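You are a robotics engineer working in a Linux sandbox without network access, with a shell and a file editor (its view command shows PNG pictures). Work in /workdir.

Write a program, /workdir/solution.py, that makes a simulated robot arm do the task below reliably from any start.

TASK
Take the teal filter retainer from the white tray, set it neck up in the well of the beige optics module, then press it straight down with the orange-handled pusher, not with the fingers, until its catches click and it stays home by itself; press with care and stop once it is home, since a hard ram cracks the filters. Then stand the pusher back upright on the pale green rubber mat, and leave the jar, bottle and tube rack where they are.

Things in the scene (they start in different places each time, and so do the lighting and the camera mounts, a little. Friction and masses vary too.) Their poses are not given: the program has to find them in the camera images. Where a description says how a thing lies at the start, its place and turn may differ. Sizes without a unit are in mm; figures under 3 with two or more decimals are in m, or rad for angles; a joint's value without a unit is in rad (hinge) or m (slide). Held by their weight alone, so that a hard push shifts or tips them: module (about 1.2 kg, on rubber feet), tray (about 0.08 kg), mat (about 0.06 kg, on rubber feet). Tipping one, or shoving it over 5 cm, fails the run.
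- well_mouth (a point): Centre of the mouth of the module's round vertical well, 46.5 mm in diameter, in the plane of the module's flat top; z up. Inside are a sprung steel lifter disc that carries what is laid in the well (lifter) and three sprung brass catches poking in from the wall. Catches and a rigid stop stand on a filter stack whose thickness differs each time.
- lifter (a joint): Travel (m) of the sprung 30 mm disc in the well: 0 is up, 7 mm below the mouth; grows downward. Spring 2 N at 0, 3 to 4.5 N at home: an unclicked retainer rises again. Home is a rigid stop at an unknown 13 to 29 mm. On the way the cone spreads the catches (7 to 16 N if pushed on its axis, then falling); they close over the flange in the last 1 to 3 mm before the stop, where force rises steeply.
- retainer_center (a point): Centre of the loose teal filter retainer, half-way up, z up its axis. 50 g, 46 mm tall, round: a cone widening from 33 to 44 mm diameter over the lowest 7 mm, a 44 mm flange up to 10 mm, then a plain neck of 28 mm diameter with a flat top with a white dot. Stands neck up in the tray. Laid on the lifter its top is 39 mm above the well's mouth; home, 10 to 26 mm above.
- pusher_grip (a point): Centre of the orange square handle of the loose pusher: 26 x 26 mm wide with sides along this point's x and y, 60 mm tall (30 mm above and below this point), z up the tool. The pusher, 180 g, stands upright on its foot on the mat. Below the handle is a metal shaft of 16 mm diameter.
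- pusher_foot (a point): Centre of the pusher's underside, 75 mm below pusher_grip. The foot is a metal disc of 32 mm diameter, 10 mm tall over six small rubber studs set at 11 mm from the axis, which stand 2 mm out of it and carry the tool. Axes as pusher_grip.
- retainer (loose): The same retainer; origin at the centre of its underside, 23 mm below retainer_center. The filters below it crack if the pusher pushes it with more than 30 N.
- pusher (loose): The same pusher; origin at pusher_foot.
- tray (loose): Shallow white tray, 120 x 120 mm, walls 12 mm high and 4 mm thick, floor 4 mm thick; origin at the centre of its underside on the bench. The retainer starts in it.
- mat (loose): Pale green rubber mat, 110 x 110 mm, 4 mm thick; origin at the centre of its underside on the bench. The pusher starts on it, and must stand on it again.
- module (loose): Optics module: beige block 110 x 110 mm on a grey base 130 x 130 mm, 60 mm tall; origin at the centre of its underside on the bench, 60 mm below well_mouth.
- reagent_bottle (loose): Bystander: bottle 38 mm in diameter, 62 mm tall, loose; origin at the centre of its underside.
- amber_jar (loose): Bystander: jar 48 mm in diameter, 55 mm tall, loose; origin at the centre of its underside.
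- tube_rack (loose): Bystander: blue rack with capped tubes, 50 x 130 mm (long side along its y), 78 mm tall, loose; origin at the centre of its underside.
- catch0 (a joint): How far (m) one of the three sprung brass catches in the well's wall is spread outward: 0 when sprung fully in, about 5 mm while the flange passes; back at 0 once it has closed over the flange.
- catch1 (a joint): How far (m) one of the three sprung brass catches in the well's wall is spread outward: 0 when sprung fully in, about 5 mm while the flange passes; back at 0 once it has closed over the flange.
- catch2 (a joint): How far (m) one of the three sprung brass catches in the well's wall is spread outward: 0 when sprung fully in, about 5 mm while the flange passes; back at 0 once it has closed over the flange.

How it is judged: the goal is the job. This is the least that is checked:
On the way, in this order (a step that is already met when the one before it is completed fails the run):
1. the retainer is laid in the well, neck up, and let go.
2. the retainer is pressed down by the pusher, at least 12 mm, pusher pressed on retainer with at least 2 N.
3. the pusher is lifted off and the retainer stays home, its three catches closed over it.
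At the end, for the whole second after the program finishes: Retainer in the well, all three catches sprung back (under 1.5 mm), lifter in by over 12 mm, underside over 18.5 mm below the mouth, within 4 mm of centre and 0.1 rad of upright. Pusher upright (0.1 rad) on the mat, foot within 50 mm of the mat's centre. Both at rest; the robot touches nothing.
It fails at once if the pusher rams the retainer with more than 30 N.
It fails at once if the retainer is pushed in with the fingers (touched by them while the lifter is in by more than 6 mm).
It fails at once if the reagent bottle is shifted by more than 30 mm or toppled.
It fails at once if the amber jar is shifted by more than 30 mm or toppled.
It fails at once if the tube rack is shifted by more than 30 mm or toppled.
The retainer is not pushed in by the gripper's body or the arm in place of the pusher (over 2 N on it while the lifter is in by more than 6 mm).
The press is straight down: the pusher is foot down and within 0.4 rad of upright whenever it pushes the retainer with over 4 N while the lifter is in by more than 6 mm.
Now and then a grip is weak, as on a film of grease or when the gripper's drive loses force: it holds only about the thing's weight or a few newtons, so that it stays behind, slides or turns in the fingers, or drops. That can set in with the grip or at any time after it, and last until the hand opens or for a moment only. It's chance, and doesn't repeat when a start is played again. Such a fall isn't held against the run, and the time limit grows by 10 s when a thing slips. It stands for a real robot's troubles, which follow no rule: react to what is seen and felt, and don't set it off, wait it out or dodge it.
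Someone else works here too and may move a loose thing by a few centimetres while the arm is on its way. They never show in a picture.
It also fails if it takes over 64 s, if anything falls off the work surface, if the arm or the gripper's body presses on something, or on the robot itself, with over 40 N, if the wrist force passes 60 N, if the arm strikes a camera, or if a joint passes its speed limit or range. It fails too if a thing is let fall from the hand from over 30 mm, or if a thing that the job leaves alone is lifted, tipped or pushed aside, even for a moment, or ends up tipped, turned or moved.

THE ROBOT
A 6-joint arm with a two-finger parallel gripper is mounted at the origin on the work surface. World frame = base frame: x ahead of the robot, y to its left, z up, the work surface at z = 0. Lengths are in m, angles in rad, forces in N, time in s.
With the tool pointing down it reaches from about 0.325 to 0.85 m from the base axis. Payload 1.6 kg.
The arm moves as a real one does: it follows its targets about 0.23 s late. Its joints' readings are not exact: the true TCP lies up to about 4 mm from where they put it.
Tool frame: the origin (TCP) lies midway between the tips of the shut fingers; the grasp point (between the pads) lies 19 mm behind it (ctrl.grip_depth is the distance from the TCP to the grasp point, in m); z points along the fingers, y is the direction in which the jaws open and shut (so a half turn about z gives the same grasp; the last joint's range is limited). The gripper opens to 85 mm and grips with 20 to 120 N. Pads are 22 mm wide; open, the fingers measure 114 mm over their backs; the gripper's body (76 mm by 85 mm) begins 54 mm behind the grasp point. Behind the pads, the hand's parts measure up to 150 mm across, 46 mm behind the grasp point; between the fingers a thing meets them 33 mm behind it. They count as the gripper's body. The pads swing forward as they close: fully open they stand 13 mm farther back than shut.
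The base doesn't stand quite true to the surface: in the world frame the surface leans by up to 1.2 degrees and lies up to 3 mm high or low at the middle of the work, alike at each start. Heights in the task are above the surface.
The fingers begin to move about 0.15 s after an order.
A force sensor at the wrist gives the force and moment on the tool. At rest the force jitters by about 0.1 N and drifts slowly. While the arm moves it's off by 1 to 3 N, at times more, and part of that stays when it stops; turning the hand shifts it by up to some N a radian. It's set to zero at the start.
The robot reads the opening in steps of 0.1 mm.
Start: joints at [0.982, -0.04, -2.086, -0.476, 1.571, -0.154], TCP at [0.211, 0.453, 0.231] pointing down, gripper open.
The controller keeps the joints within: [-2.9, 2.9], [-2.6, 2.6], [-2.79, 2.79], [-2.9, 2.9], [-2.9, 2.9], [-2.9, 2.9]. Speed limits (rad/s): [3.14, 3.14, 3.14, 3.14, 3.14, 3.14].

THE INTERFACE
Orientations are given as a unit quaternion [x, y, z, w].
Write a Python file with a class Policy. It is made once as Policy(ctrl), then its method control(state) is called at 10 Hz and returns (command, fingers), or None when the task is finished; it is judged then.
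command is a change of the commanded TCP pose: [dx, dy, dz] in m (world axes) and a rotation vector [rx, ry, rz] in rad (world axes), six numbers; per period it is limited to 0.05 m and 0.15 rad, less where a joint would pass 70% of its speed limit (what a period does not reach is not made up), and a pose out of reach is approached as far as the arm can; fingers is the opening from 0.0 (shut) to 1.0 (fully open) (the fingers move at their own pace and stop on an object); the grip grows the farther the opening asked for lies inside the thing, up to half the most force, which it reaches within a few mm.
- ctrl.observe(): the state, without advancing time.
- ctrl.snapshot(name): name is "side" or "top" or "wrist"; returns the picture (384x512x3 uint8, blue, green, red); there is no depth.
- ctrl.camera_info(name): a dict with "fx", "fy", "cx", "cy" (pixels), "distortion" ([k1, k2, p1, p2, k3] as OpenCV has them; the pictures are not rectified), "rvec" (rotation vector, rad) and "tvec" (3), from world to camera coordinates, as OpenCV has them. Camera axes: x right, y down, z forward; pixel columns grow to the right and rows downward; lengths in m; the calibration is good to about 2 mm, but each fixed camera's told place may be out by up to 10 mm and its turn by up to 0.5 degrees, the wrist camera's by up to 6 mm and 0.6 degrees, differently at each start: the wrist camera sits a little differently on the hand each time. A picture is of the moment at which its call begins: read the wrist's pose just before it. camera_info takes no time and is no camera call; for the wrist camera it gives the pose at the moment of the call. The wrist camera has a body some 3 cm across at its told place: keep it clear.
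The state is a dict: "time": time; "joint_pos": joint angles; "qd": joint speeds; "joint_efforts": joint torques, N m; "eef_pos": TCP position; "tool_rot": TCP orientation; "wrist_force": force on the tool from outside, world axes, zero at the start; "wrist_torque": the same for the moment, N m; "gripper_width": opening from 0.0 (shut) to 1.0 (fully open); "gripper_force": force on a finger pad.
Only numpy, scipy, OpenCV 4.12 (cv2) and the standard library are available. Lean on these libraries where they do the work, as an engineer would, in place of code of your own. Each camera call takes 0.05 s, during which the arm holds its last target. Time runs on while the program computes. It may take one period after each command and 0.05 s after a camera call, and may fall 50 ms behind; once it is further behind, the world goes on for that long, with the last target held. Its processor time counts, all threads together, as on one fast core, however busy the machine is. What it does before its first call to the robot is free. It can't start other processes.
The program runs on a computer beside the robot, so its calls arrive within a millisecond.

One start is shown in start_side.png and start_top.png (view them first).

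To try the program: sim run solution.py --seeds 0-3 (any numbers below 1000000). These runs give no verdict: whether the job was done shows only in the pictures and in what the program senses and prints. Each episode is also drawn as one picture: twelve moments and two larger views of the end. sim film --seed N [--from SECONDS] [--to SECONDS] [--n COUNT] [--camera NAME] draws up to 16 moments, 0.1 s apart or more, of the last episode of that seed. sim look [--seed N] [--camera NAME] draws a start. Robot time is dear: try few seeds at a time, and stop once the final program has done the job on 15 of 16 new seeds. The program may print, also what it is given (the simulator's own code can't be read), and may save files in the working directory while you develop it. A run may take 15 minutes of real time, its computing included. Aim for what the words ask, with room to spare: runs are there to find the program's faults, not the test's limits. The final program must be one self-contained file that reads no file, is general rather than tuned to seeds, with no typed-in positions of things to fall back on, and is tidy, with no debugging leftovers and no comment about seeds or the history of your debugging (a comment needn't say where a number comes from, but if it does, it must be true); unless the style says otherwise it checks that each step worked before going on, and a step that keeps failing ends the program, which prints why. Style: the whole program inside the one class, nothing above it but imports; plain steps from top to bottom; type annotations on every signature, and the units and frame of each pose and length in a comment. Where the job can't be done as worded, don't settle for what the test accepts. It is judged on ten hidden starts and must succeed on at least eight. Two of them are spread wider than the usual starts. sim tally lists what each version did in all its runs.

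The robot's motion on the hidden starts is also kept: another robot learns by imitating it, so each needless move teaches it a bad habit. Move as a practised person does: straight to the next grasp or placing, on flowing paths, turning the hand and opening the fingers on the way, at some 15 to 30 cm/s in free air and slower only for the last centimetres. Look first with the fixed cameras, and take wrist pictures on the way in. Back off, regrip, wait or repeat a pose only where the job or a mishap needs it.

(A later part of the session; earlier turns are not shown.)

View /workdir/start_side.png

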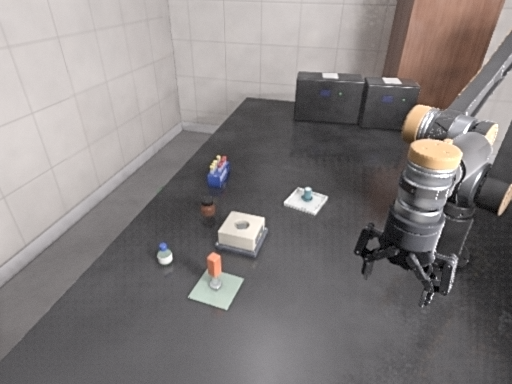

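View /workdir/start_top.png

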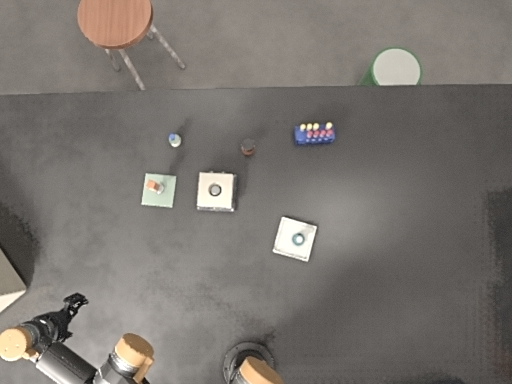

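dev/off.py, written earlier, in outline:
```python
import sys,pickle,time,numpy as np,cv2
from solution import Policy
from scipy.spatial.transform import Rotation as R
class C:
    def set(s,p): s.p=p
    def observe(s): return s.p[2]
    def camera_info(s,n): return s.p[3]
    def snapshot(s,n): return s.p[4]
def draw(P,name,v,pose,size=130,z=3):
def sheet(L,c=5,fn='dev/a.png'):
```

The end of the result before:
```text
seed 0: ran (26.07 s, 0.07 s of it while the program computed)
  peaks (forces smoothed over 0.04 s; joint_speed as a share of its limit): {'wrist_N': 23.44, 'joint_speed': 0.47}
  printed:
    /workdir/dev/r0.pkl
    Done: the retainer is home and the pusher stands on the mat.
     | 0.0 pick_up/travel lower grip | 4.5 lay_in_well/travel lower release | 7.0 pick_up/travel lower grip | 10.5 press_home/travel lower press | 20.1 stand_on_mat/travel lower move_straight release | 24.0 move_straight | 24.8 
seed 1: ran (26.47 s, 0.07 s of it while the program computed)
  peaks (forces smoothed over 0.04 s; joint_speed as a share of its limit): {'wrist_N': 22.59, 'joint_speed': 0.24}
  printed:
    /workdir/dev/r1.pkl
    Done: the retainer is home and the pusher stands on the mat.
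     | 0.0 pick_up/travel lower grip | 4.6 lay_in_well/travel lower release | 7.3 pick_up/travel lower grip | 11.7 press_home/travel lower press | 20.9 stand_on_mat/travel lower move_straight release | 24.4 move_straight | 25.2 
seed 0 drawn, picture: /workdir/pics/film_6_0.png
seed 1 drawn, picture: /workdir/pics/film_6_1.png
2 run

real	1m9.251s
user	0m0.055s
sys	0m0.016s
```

View /workdir/pics/film_6_0.png

```bash
cd /workdir; cat > dev/an.py <<'E'
import sys,pickle,numpy as np,cv2
sys.path.insert(0,'dev')
from off import *
def plot(series,t,W=1800,H=230,lab=''):
    im=np.full((H,W,3),255,np.uint8);lo=min(s.min() for s in series);hi=max(s.max() for s in series)
    X=lambda t_:40+(W-50)*t_/t[-1];Y=lambda v:H-15-(H-30)*(v-lo)/(hi-lo+1e-9)
    for k in range(int(t[-1])+1): cv2.line(im,(int(X(k)),0),(int(X(k)),H),(225,225,225));cv2.putText(im,str(k),(int(X(k)),H-2),0,.4,(0,0,0))
    cv2.line(im,(0,int(Y(0))),(W,int(Y(0))),(200,200,200))
    for s,c in zip(series,[(0,0,220),(0,150,0),(220,0,0),(0,0,0)]): cv2.polylines(im,[np.c_[X(t),Y(s)].astype(np.int32)],False,c,1,cv2.LINE_AA)
    cv2.putText(im,f'{lab} {lo:.3f}..{hi:.3f}',(45,14),0,.5,(0,0,0));return im
log,pics,fits=pickle.load(open(f'dev/r{sys.argv[1]}.pkl','rb'));mode=sys.argv[2]
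a,b=(float(sys.argv[3]),float(sys.argv[4])) if len(sys.argv)>3 else (0,99)
t=np.array([l[0]['time'] for l in log]);p=np.array([l[0]['eef_pos'] for l in log])
if 'p' in mode:
    v=np.gradient(p,t,axis=0);F=np.array([l[0]['wrist_force'] for l in log]);r=R.from_quat([l[0]['tool_rot'] for l in log]).as_matrix()
    cv2.imwrite('dev/b.png',np.vstack([plot([p[:,2]],t,lab='z'),plot([*v.T,np.linalg.norm(v,axis=1)],t,lab='v'),plot([np.arctan2(r[:,1,0],r[:,0,0])],t,lab='yaw'),plot(list(F.T),t,lab='F'),plot([np.array([l[4] for l in log])],t,lab='cpu')]))
if 'l' in mode:
    for l in log:
        s=l[0]
        if a<=s['time']<=b: print(f"{s['time']:.2f} {l[3][-14:]:14}",s['eef_pos']*1000,(l[1][:3,3]-s['eef_pos'])*1000,s['wrist_force']-[0,0,l[5]],round(s['gripper_width']*85,1),round(s['gripper_force']))
if 'f' in mode or 'i' in mode:
    c=C();c.set(pics[0]);P=Policy(c);L=[]
    for k,n,pose,m,held,hand,sh in fits:
        tt=pics[k][2]['time']
        if not a<=tt<=b: continue
        q=np.linalg.inv(hand)@pose
        if 'f' in mode: print(f'{tt:5.2f} {n:8} {m:.2f}',pose[:3,3]*1000,R.from_matrix(pose[:3,:3]).as_euler('xyz',degrees=True),'hand',hand[:3,3]*1000,*(('INHAND',q[:3,3]*1000,q[:2,2]*57.3) if held==n else ()))
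        if 'i' in mode:
            c.set(pics[k]);P.camera_shift=sh;P.held=held
            j=min(np.searchsorted(t,tt-.06),len(log)-1);P.pose=log[j][6]
            im=draw(P,n,P.picture(pics[k][1]),pose);cv2.putText(im,f'{tt:.2f} {m:.2f}',(5,20),0,.7,(0,255,255),2);L.append(cv2.resize(im,(300,300),interpolation=cv2.INTER_AREA))
    if L: sheet(L,6)
E
python3 dev/an.py 0 pf; python3 dev/an.py 0 l 12 24; python3 dev/an.py 0 i 9.5 14
```

View /workdir/dev/b.png

View /workdir/dev/a.png

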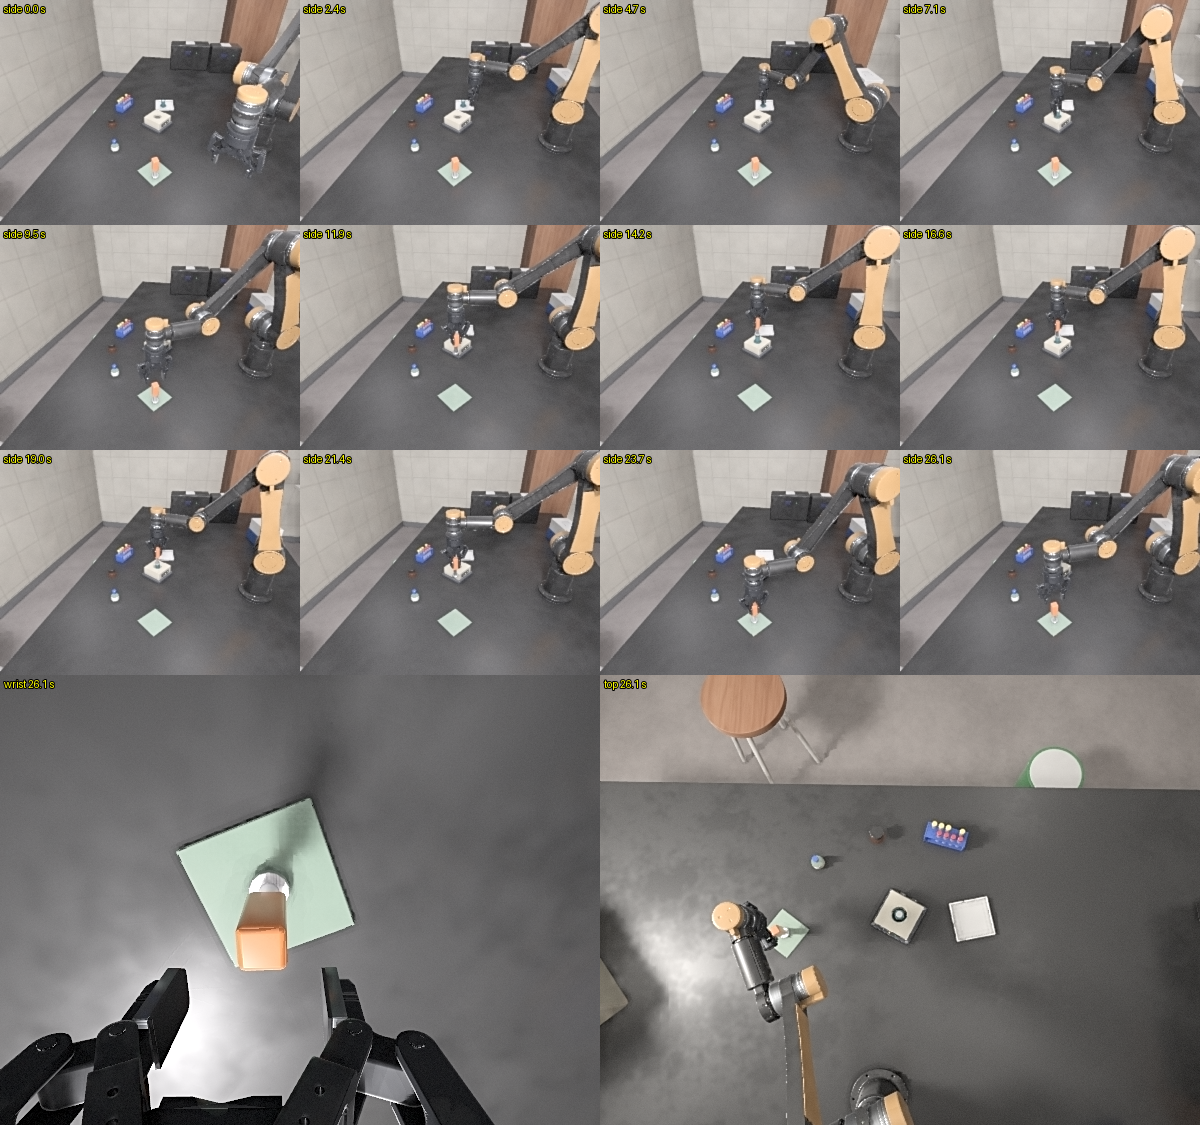

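```text
 0.00 retainer 0.81 [ 532.8 -259.7   -0.6] [-0.  -0.   1.3] hand [210.8 452.8 230.8]
 0.00 pusher   0.87 [470.7 337.7  -1.1] [ 0.  -0.1 36.4] hand [210.8 452.8 230.8]
 0.00 module   0.90 [531.2 -49.7   7.7] [-0.  -0.  61.9] hand [210.8 452.8 230.8]
 0.00 mat      0.94 [478.7 306.8   1.5] [ 0.  -0.  53.2] hand [210.8 452.8 230.8]
 2.52 retainer 0.93 [ 530.6 -256.7   -4.8] [ 0.1 -0.3  2.3] hand [452.3 -77.3 149.1]
 2.77 retainer 0.95 [ 530.3 -256.5   -4. ] [ 0.2 -0.3  6.1] hand [ 480.  -138.1  149.8]
 3.02 retainer 0.92 [ 530.  -256.2   -3.3] [ 0.2 -0.3  7.2] hand [ 507.5 -199.8  149.7]
 3.27 retainer 0.90 [ 529.8 -256.2   -3.3] [ 0.2 -0.3  8.8] hand [ 525.2 -246.5  132.3]
 3.52 retainer 0.91 [ 529.5 -256.5   -3.2] [ 0.2 -0.4 10.2] hand [ 530.8 -257.    94.4]
 3.77 retainer 0.90 [ 529.1 -256.9   -3.2] [ 0.3 -0.5  8.3] hand [ 531.2 -255.9   52. ]
 4.53 retainer 0.80 [ 529.2 -257.8   -2.9] [ 0.  -0.3  9.5] hand [ 529.  -256.7   20. ]
 4.78 retainer 0.93 [ 528.  -255.9   -2.2] [-0.2 -1.6  9.5] hand [ 527.5 -255.9   21.9] INHAND [ 0.5 -0.2 24.1] [-1.7  0.4]
 5.03 retainer 0.82 [ 527.7 -255.9   34.2] [ 0.2 -1.3  9.5] hand [ 527.1 -255.8   57.4] INHAND [ 0.7 -0.1 23.3] [-1.4  0.6]
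 5.28 retainer 0.86 [ 528.7 -239.2   84.6] [-0.  -0.4  9.3] hand [ 528.4 -239.2  107.9] INHAND [ 0.8 -0.3 23.4] [-1.5  0.7]
 5.53 retainer 0.82 [ 529.  -183.   101.4] [0.2 0.3 9.3] hand [ 529.8 -183.5  125.6] INHAND [-0.3 -0.6 24.3] [-0.9  0.9]
 5.53 module   0.93 [528.  -47.8   1.8] [-0.2 -0.3 62.9] hand [ 529.8 -183.5  125.6]
 5.78 retainer 0.84 [ 530.2 -115.6   97.3] [ 0.1 -0.3  9.4] hand [ 530.1 -115.8  121.1] INHAND [ 0.5 -0.6 23.8] [-1.5  1. ]
 5.78 module   0.94 [528.1 -47.    1.1] [-0.1 -0.3 62.9] hand [ 530.1 -115.8  121.1]
 6.03 retainer 0.90 [529.  -64.9  91.1] [-0.1 -0.4  9.5] hand [528.7 -65.  114.6] INHAND [ 0.8 -0.5 23.4] [-1.6  1. ]
 6.03 module   0.99 [527.7 -46.6  -0.4] [ 0.  -0.1 63. ] hand [528.7 -65.  114.6]
 6.97 retainer 0.64 [529.6 -49.4  53.1] [ 0.1 -0.2  7.8] hand [527.4 -45.5  78.9]
 8.32 pusher   0.58 [458.5 344.   -2.7] [ 0.   0.  38.8] hand [499.9 140.6 139.9]
 8.57 pusher   0.71 [457.6 345.1  -3.8] [-0.1 -0.5 34.1] hand [490.3 204.3 140.3]
 8.82 pusher   0.84 [458.8 341.7  -3.2] [-0.2 -0.7 35.3] hand [475.8 271.9 140.3]
 9.07 pusher   0.88 [460.  339.9  -4.2] [-0.1 -0.7 33. ] hand [462.3 324.2 140. ]
 9.32 pusher   0.83 [460.1 339.1  -5.2] [-0.1 -0.5 32.5] hand [457.9 341.  134.3]
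 9.57 pusher   0.88 [460.  339.2  -4.9] [-0.1 -0.6 33.4] hand [460.4 341.9 122.8]
10.53 pusher   0.73 [459.7 340.3  -5.8] [ 0.1 -0.1 33.9] hand [459.  338.8  62. ]
10.78 pusher   0.82 [456.3 339.6  -3.8] [ 0.9  0.  33.9] hand [457.2 338.4  63.8] INHAND [-1.7 -0.3 67.7] [1.  0.3]
11.03 pusher   0.65 [456.4 339.6  34.4] [-0.3  0.2 33.9] hand [457.  338.6  99.1] INHAND [-1.2 -0.6 64.7] [-0.3  0.2]
11.28 pusher   0.89 [461.5 317.1  88.6] [-1.3  0.3 34.3] hand [461.1 319.3 153.2] INHAND [ 1.7  0.3 64.6] [-1.   0.2]
11.53 pusher   0.77 [473.7 261.1 117.2] [-0.8  0.  34.3] hand [473.4 262.5 181.9] INHAND [ 1.8  0.2 64.6] [-1.2  0.2]
11.78 pusher   0.77 [485.1 195.1 122.4] [ 1.2 -0.1 34.2] hand [485.6 195.1 184.3] INHAND [ 0.7  0.2 61.9] [0.2 0.3]
12.03 pusher   0.74 [497.3 126.5 122.2] [ 1.9 -0.2 34.2] hand [497.7 126.9 182.4] INHAND [ 0.8  0.3 60.2] [1.1 0.5]
12.03 module   0.76 [529.9 -42.2  -0.1] [ 0.  -0.  62.8] hand [497.7 126.9 182.4]
12.28 pusher   0.80 [511.6  55.6 120.5] [-0.6 -0.2 34.2] hand [510.6  58.7 181.1] INHAND [ 2.7  0.6 60.6] [-0.2  0.6]
12.28 module   0.99 [527.8 -45.6  -1.8] [-0.1 -0.1 62.7] hand [510.6  58.7 181.1]
12.53 pusher   0.87 [522.3  -6.1 117. ] [-1.  -0.  34.1] hand [521.3  -2.5 177.8] INHAND [ 3.   0.6 60.8] [-0.5  0.6]
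12.53 module   0.99 [527.6 -45.7  -1. ] [-0.2 -0.1 62.8] hand [521.3  -2.5 177.8]
20.07 pusher   0.92 [530.3 -48.7  66.9] [-0.8 -0.4 33.9] hand [529.8 -45.8 128.4] INHAND [ 2.6  0.8 61.4] [-0.7  0.7]
20.32 pusher   0.84 [525.8 -47.3  69.4] [-0.6  0.1 33.9] hand [525.7 -44.6 131.3] INHAND [ 3.   0.6 61.9] [-1.1  0.8]
20.57 pusher   0.74 [526.3 -47.5 101. ] [-0.7  0.2 34. ] hand [526.1 -44.6 162.8] INHAND [ 3.2  0.5 61.8] [-1.3  0.7]
20.82 pusher   0.82 [525.4 -29.6 117.9] [-0.3  0.  33.7] hand [524.9 -27.2 179.7] INHAND [ 3.1 -0.  61.7] [-1.2  0.9]
21.07 pusher   0.82 [517.7  27.6 110.5] [-0.   0.1 33.9] hand [517.8  29.8 172.4] INHAND [ 3.   0.2 61.8] [-1.1  0.9]
21.32 pusher   0.71 [507.5  96.6 108.8] [ 1.7  0.1 33.9] hand [508.4  97.5 170.1] INHAND [ 1.4  0.1 61.3] [0.7 1. ]
21.57 pusher   0.73 [497.8 165.1 110. ] [ 1.9  0.1 33.9] hand [498.5 166.4 169.2] INHAND [ 1.1  0.1 59.2] [1.5 1.1]
21.82 pusher   0.80 [490.  231.2 108. ] [-1.   0.1 34. ] hand [489.3 235.2 168.2] INHAND [ 2.7  0.3 60.3] [-0.1  1.1]
21.82 mat      1.00 [468.6 309.4  -0.4] [ 0.  -0.  54.6] hand [489.3 235.2 168.2]
22.07 pusher   0.73 [478.1 286.3  98.9] [-1.3  0.2 34.3] hand [477.4 290.3 159.7] INHAND [ 2.8  0.3 60.8] [-0.4  1. ]
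22.07 mat      0.99 [469.2 309.2  -1.7] [-0.2 -0.2 54.4] hand [477.4 290.3 159.7]
22.32 pusher   0.80 [470.9 307.8  72.6] [-0.9  0.  34.2] hand [470.3 311.  134. ] INHAND [ 2.9  0.2 61.4] [-0.9  1. ]
22.32 mat      1.00 [469.3 308.9  -1.8] [-0.2 -0.2 54.4] hand [470.3 311.  134. ]
22.57 pusher   0.80 [469.7 310.3  37.7] [-0.8  0.  34.1] hand [469.4 313.2  99.5] INHAND [ 3.1  0.2 61.8] [-1.2  1. ]
22.57 mat      1.00 [469.2 308.5  -1.5] [-0.2 -0.3 54.4] hand [469.4 313.2  99.5]
24.02 pusher   0.78 [468.3 309.2   0.7] [-0.2 -1.  35.1] hand [468.8 311.   60.7]
12.03 ss_home/travel [497.7 126.9 182.4] [  19.6 -108.5   -3.1] [  4.5 -13.9  -0.7] 25.2 59
12.18 ss_home/travel [505.3  84.3 181.4] [ 17.2 -91.   -3.1] [  4.8 -13.4  -0.7] 25.2 59
12.28 ss_home/travel [510.6  58.7 181.1] [ 15.3 -92.1  -4.9] [  4.4 -12.4   0.6] 25.2 59
12.43 ss_home/travel [517.1  17.8 178.4] [  9.9 -59.8  -2.5] [  4.3 -12.7   0. ] 25.2 59
12.53 ss_home/travel [521.3  -2.5 177.8] [  5.5 -40.5 -13.4] [  4.2 -12.1   0.2] 25.2 59
12.68 ess_home/lower [524.6 -27.8 176.2] [  2.6 -16.2 -13.5] [  4.3 -14.1   0.6] 25.2 59
12.78 ess_home/lower [525.4 -35.3 171.8] [ 2.  -9.7 -9.1] [  4.4 -13.1  -0.8] 25.2 59
12.88 ess_home/lower [526.8 -39.5 168.3] [ 0.7 -6.  -5.6] [  4.1 -13.4  -0.1] 25.2 59
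12.97 ess_home/press [527.6 -41.3 166.1] [-0.2 -4.2 -4. ] [  4.9 -13.4   0. ] 25.2 59
13.07 ess_home/press [527.6 -42.6 164.6] [-0.2 -3.  -3.1] [  4.9 -13.1  -0.1] 25.2 59
13.18 ess_home/press [527.6 -42.7 163.7] [-0.2 -2.8 -2.8] [  4.3 -13.1   0.1] 25.2 59
13.28 ess_home/press [527.5 -43.4 163. ] [-0.1 -2.2 -2.6] [  4.2 -13.4  -0.6] 25.2 59
13.38 ess_home/press [527.4 -44.  162.3] [ 0.  -1.5 -2.5] [  4.2 -13.1  -0.1] 25.2 59
13.47 ess_home/press [527.4 -44.4 161.6] [ 0.1 -1.1 -2.5] [  3.7 -13.1   0. ] 25.2 59
13.57 ess_home/press [527.3 -44.7 161. ] [ 0.1 -0.9 -2.4] [  4.2 -13.3  -0.2] 25.2 59
13.68 ess_home/press [527.3 -44.8 160.4] [ 0.1 -0.8 -2.4] [  4.3 -13.2  -0. ] 25.2 59
13.78 ess_home/press [527.3 -44.9 159.7] [ 0.2 -0.7 -2.4] [  4.4 -13.2   0. ] 25.2 59
13.88 ess_home/press [527.3 -44.9 159.1] [ 0.2 -0.7 -2.4] [  4.2 -12.9   0.2] 25.2 59
13.97 ess_home/press [527.3 -44.9 158.5] [ 0.2 -0.7 -2.4] [  3.6 -13.    0.7] 25.2 59
14.07 ess_home/press [527.3 -44.9 157.9] [ 0.2 -0.7 -2.4] [  4.3 -12.9   0.1] 25.2 59
14.18 ess_home/press [527.3 -44.9 157.3] [ 0.2 -0.7 -2.4] [  4.1 -12.8   0.2] 25.2 59
14.28 ess_home/press [527.3 -44.9 156.7] [ 0.2 -0.7 -2.4] [  4.2 -13.2   0.1] 25.2 59
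14.38 ess_home/press [527.3 -44.9 156.1] [ 0.2 -0.7 -2.4] [  4.2 -13.2   0.3] 25.2 59
14.47 ess_home/press [527.3 -44.9 155.5] [ 0.2 -0.7 -2.4] [  4.4 -13.4   0.1] 25.2 59
14.57 ess_home/press [527.3 -44.9 154.9] [ 0.2 -0.7 -2.4] [  4.3 -13.4   0.2] 25.2 59
14.68 ess_home/press [527.3 -44.9 154.3] [ 0.2 -0.7 -2.4] [  4.5 -13.2  -0.3] 25.2 59
14.78 ess_home/press [527.3 -44.9 153.7] [ 0.2 -0.7 -2.4] [  4.6 -13.2  -0.1] 25.2 59
14.88 ess_home/press [527.3 -44.9 153.2] [ 0.2 -0.7 -2.4] [  4.5 -13.4  -0. ] 25.2 59
14.97 ess_home/press [527.3 -44.9 152.6] [ 0.2 -0.7 -2.4] [  4.4 -13.    0.1] 25.2 59
15.07 ess_home/press [527.3 -44.9 152. ] [ 0.2 -0.6 -2.4] [  4.2 -13.2   0.5] 25.2 59
15.18 ess_home/press [527.3 -44.9 151.4] [ 0.2 -0.7 -2.4] [  4.1 -13.1   0.7] 25.2 59
15.28 ess_home/press [527.3 -44.9 150.8] [ 0.2 -0.7 -2.4] [  4.4 -13.3   0.5] 25.2 59
15.38 ess_home/press [527.3 -44.9 150.2] [ 0.2 -0.7 -2.4] [  4.4 -13.4   0.3] 25.2 59
15.47 ess_home/press [527.3 -44.9 149.6] [ 0.2 -0.7 -2.4] [  4.2 -13.3   0.2] 25.2 59
15.57 ess_home/press [527.3 -44.9 149. ] [ 0.2 -0.7 -2.4] [  4.3 -13.6   0.8] 25.2 59
15.68 ess_home/press [527.3 -44.9 148.4] [ 0.1 -0.7 -2.4] [  5.1 -13.1   0.5] 25.2 59
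15.78 ess_home/press [527.3 -44.9 147.8] [ 0.1 -0.7 -2.4] [  4.7 -12.7   0.2] 25.2 59
15.88 ess_home/press [527.3 -44.9 147.2] [ 0.1 -0.7 -2.4] [  4.4 -12.8   0.8] 25.2 59
15.97 ess_home/press [527.3 -44.9 146.6] [ 0.1 -0.7 -2.4] [  4.3 -12.2   0.6] 25.2 59
16.07 ess_home/press [527.3 -44.9 146. ] [ 0.1 -0.7 -2.4] [  4.5 -12.7   0.9] 25.2 59
16.18 ess_home/press [527.3 -44.9 145.4] [ 0.1 -0.7 -2.4] [  4.4 -12.7   0.8] 25.2 59
16.27 ess_home/press [527.3 -44.9 144.8] [ 0.1 -0.7 -2.4] [  4.6 -12.8   1.1] 25.2 59
16.38 ess_home/press [527.3 -44.9 144.2] [ 0.1 -0.7 -2.4] [  4.  -13.1   0.9] 25.2 59
16.48 ess_home/press [527.3 -44.9 143.6] [ 0.1 -0.7 -2.4] [  4.5 -12.5   1.1] 25.2 59
16.57 ess_home/press [527.3 -44.9 143. ] [ 0.1 -0.7 -2.5] [  4.3 -12.6   1.6] 25.2 59
16.68 ess_home/press [527.3 -44.9 142.5] [ 0.1 -0.7 -2.5] [  4.1 -12.3   2.1] 25.2 59
16.77 ess_home/press [527.4 -44.9 141.9] [ 0.  -0.6 -2.6] [  4.1 -12.2   2.5] 25.2 60
16.88 ess_home/press [527.6 -44.9 141.5] [-0.1 -0.6 -2.8] [  4.6 -11.9   3.8] 25.2 60
16.98 ess_home/press [527.7 -45.  141.1] [-0.3 -0.6 -3. ] [  4.4 -12.2   5.1] 25.2 60
17.07 ess_home/press [527.8 -45.  140.6] [-0.3 -0.6 -3.1] [  4.6 -11.7   6.3] 25.2 60
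17.18 ess_home/press [527.8 -45.  140.1] [-0.4 -0.6 -3.1] [  4.2 -12.2   7.6] 25.2 60
17.27 ess_home/press [527.9 -45.1 139.6] [-0.5 -0.5 -3.3] [  4.1 -12.5   8.2] 25.2 60
17.38 ess_home/press [527.9 -45.1 139. ] [-0.4 -0.5 -3.2] [  4.2 -13.2   7.5] 25.2 60
17.48 ess_home/press [527.9 -45.1 138.4] [-0.5 -0.4 -3.3] [  4.  -12.8   7.7] 25.2 60
17.57 ess_home/press [528.  -45.1 138. ] [-0.6 -0.4 -3.4] [  3.4 -13.2   8.4] 25.2 60
17.68 ess_home/press [528.2 -45.2 137.6] [-0.7 -0.4 -3.6] [  3.4 -13.1   9.2] 25.2 60
17.77 ess_home/press [528.3 -45.2 137.2] [-0.9 -0.3 -3.8] [  3.4 -12.5  10.3] 25.2 61
17.88 ess_home/press [528.4 -45.2 136.7] [-1.  -0.3 -3.9] [  3.5 -12.4  10.4] 25.2 61
17.98 ess_home/press [528.4 -45.2 136.1] [-1.  -0.3 -4. ] [  3.4 -12.3  11.2] 25.2 61
18.07 ess_home/press [528.1 -45.2 135.1] [-0.7 -0.4 -3.6] [  5.2 -12.4   7. ] 25.2 60
18.18 ess_home/press [526.8 -45.  132.8] [ 0.7 -0.6 -1.9] [  4.3 -13.3  -0. ] 25.2 60
18.27 ess_home/press [526.4 -44.8 131.7] [ 1.  -0.7 -1.3] [  4.1 -13.1  -0.4] 25.2 60
18.38 ess_home/press [526.7 -44.9 131.4] [ 0.8 -0.7 -1.6] [  4.2 -13.3   0.2] 25.2 60
18.48 ess_home/press [526.9 -44.9 131.1] [ 0.6 -0.6 -1.9] [  4.6 -13.5   0.1] 25.2 60
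18.57 ess_home/press [527.  -45.  130.6] [ 0.4 -0.6 -2.1] [  4.4 -13.4   0.6] 25.2 60
18.68 ess_home/press [527.1 -45.  130.2] [ 0.3 -0.6 -2.2] [  4.5 -13.1   0.1] 25.2 60
18.77 ess_home/press [527.2 -45.  129.7] [ 0.2 -0.5 -2.4] [  3.7 -13.1   1. ] 25.2 60
18.88 ess_home/press [527.4 -45.  129.4] [ 0.  -0.5 -2.7] [  4.  -13.2   1.8] 25.2 60
18.98 ess_home/press [527.7 -45.1 129.1] [-0.2 -0.5 -3. ] [  3.4 -13.4   4.3] 25.2 60
19.07 ess_home/press [528.  -45.1 128.9] [-0.5 -0.4 -3.4] [  2.7 -13.5   8.1] 25.2 60
19.18 ess_home/press [528.3 -45.3 128.8] [-0.8 -0.3 -3.9] [  1.2 -12.2  11.3] 25.2 61
19.27 ess_home/press [528.6 -45.4 128.7] [-1.1 -0.2 -4.1] [ -0.2 -12.   14.5] 25.2 61
19.38 ess_home/press [528.9 -45.5 128.6] [-1.4 -0.  -4.3] [ -1.9 -11.9  17.1] 25.2 62
19.48 ess_home/press [529.2 -45.6 128.5] [-1.8  0.1 -4.5] [ -1.2 -11.9  18.1] 25.2 62
19.57 ess_home/press [529.4 -45.7 128.5] [-2.   0.1 -4.4] [ -1.7 -11.3  20.7] 25.2 62
19.68 ess_home/press [529.6 -45.7 128.4] [-2.1  0.2 -4.4] [ -2.8 -11.3  22.4] 25.2 62
19.77 ess_home/press [529.7 -45.8 128.4] [-2.2  0.2 -4.3] [ -3.3 -11.1  23.5] 25.2 62
19.88 ess_home/press [529.7 -45.8 128.4] [-2.3  0.2 -4.3] [ -3.6 -11.1  23.9] 25.2 62
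19.98 ess_home/press [529.8 -45.8 128.4] [-2.3  0.3 -4.3] [ -3.4 -11.2  23.9] 25.2 62
20.07 _on_mat/travel [529.8 -45.8 128.4] [-2.3  0.3 19.3] [ -3.4 -10.9  16.9] 25.2 62
20.23 _on_mat/travel [529.4 -45.7 128.4] [-2.   0.1 37.9] [ -0.5 -11.9   8.7] 25.2 62
20.32 _on_mat/travel [525.7 -44.6 131.3] [ 1.7 -1.  50.5] [  4.2 -12.9  -9.2] 25.2 59
20.48 _on_mat/travel [526.1 -44.7 150.4] [ 0.1  7.8 35.9] [  4.5 -13.1  -4.9] 25.2 59
20.57 _on_mat/travel [526.1 -44.6 162.8] [-4.3 40.2 17.2] [  4.5 -13.4  -3.3] 25.2 59
20.73 _on_mat/travel [525.4 -41.2 176.3] [-7.4 64.6 -4.5] [  4.6 -14.3  -2.6] 25.2 59
20.82 _on_mat/travel [524.9 -27.2 179.7] [-12.7  92.2  -9.9] [  4.6 -14.6  -0.8] 25.2 59
20.98 _on_mat/travel [521.    6.2 175.2] [-12.6  86.5  -5.5] [  5.1 -13.2  -2. ] 25.2 59
21.07 _on_mat/travel [517.8  29.8 172.4] [-15.1 104.5  -2.6] [  5.6 -13.8  -1.2] 25.2 59
21.23 _on_mat/travel [512.3  71.4 170.4] [-13.5  90.7  -0.6] [  5.5 -14.1  -0.6] 25.2 59
21.32 _on_mat/travel [508.4  97.5 170.1] [-15.3 106.2  -0.8] [  4.6 -14.1  -0.4] 25.2 59
21.48 _on_mat/travel [501.7 140.  169.3] [-12.5  91.4  -0. ] [  4.2 -13.6   0.1] 25.2 59
21.57 _on_mat/travel [498.5 166.4 169.2] [-15.1 106.6  -2.1] [  4.1 -12.2  -0.2] 25.2 59
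21.73 _on_mat/travel [492.1 209.1 168.8] [-11.4  83.2  -4.1] [  4.3 -13.4   0.4] 25.2 59
21.82 _on_mat/travel [489.3 235.2 168.2] [-19.3  74.6 -17.5] [  5.7 -13.7  -0.3] 25.2 59
21.98 _on_mat/travel [482.7 273.1 165.7] [-15.7  41.4 -30.8] [  4.1 -12.8   0.8] 25.2 59
22.07 _on_mat/travel [477.4 290.3 159.7] [ -8.3  21.6 -41.2] [  4.3 -13.    0.4] 25.2 59
22.23 _on_mat/travel [471.8 307.1 145.8] [ -2.7   4.9 -45.5] [  4.2 -12.5  -0.3] 25.2 59
22.32 _on_mat/travel [470.3 311.  134. ] [ -1.1   0.2 -53.5] [  4.6 -12.5  -0.3] 25.2 59
22.48 _on_mat/travel [469.7 312.5 113.3] [ -0.4  -1.3 -40.8] [  4.4 -13.5  -0.4] 25.2 59
22.57 d_on_mat/lower [469.4 313.2  99.5] [ -0.2  -2.4 -28.5] [  3.7 -12.6   0.1] 25.2 59
22.73 d_on_mat/lower [468.8 312.8  82.5] [  0.4  -2.3 -13. ] [  3.9 -13.4  -0.8] 25.2 59
22.82 d_on_mat/lower [469.1 312.2  76.9] [ 0.2 -1.9 -8.8] [  4.5 -12.1  -0.9] 25.2 59
22.93 d_on_mat/lower [469.4 311.5  73.5] [-0.2 -1.3 -7. ] [  4.3 -13.   -0.1] 25.2 59
23.02 d_on_mat/lower [469.7 310.7  71.2] [-0.5 -0.6 -6.1] [  4.1 -13.4  -0.3] 25.2 59
23.12 d_on_mat/lower [469.5 310.7  69.3] [-0.3 -0.5 -5.7] [  4.1 -13.2   0.1] 25.2 59
23.23 d_on_mat/lower [469.4 310.7  67.5] [-0.2 -0.5 -5.5] [  3.7 -12.5  -0.2] 25.2 59
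23.32 d_on_mat/lower [469.3 310.7  65.9] [-0.1 -0.5 -5.4] [  4.3 -12.9  -0.5] 25.2 59
23.43 d_on_mat/lower [469.2 310.7  64.4] [-0.  -0.4 -5.3] [  4.6 -13.1  -0.2] 25.2 59
23.52 d_on_mat/lower [469.2 310.7  62.8] [ 0.  -0.4 -5.3] [  4.4 -12.9  -0.3] 25.2 59
23.62 /move_straight [469.5 310.8  61.8] [-0.2 -0.6  0. ] [ -0.1 -15.8   8.3] 25.2 60
23.73 on_mat/release [469.7 311.5  61.5] [-0.5 -1.3  0.3] [ -1.1 -18.   14.2] 25.2 61
23.82 on_mat/release [469.8 311.4  61.5] [-0.6 -1.2  0.3] [ -1.3 -17.2  14.1] 25.2 61
23.93 on_mat/release [469.3 311.1  61. ] [-0.  -0.9  0.7] [  4.3 -13.4   0.8] 31.1 0
```

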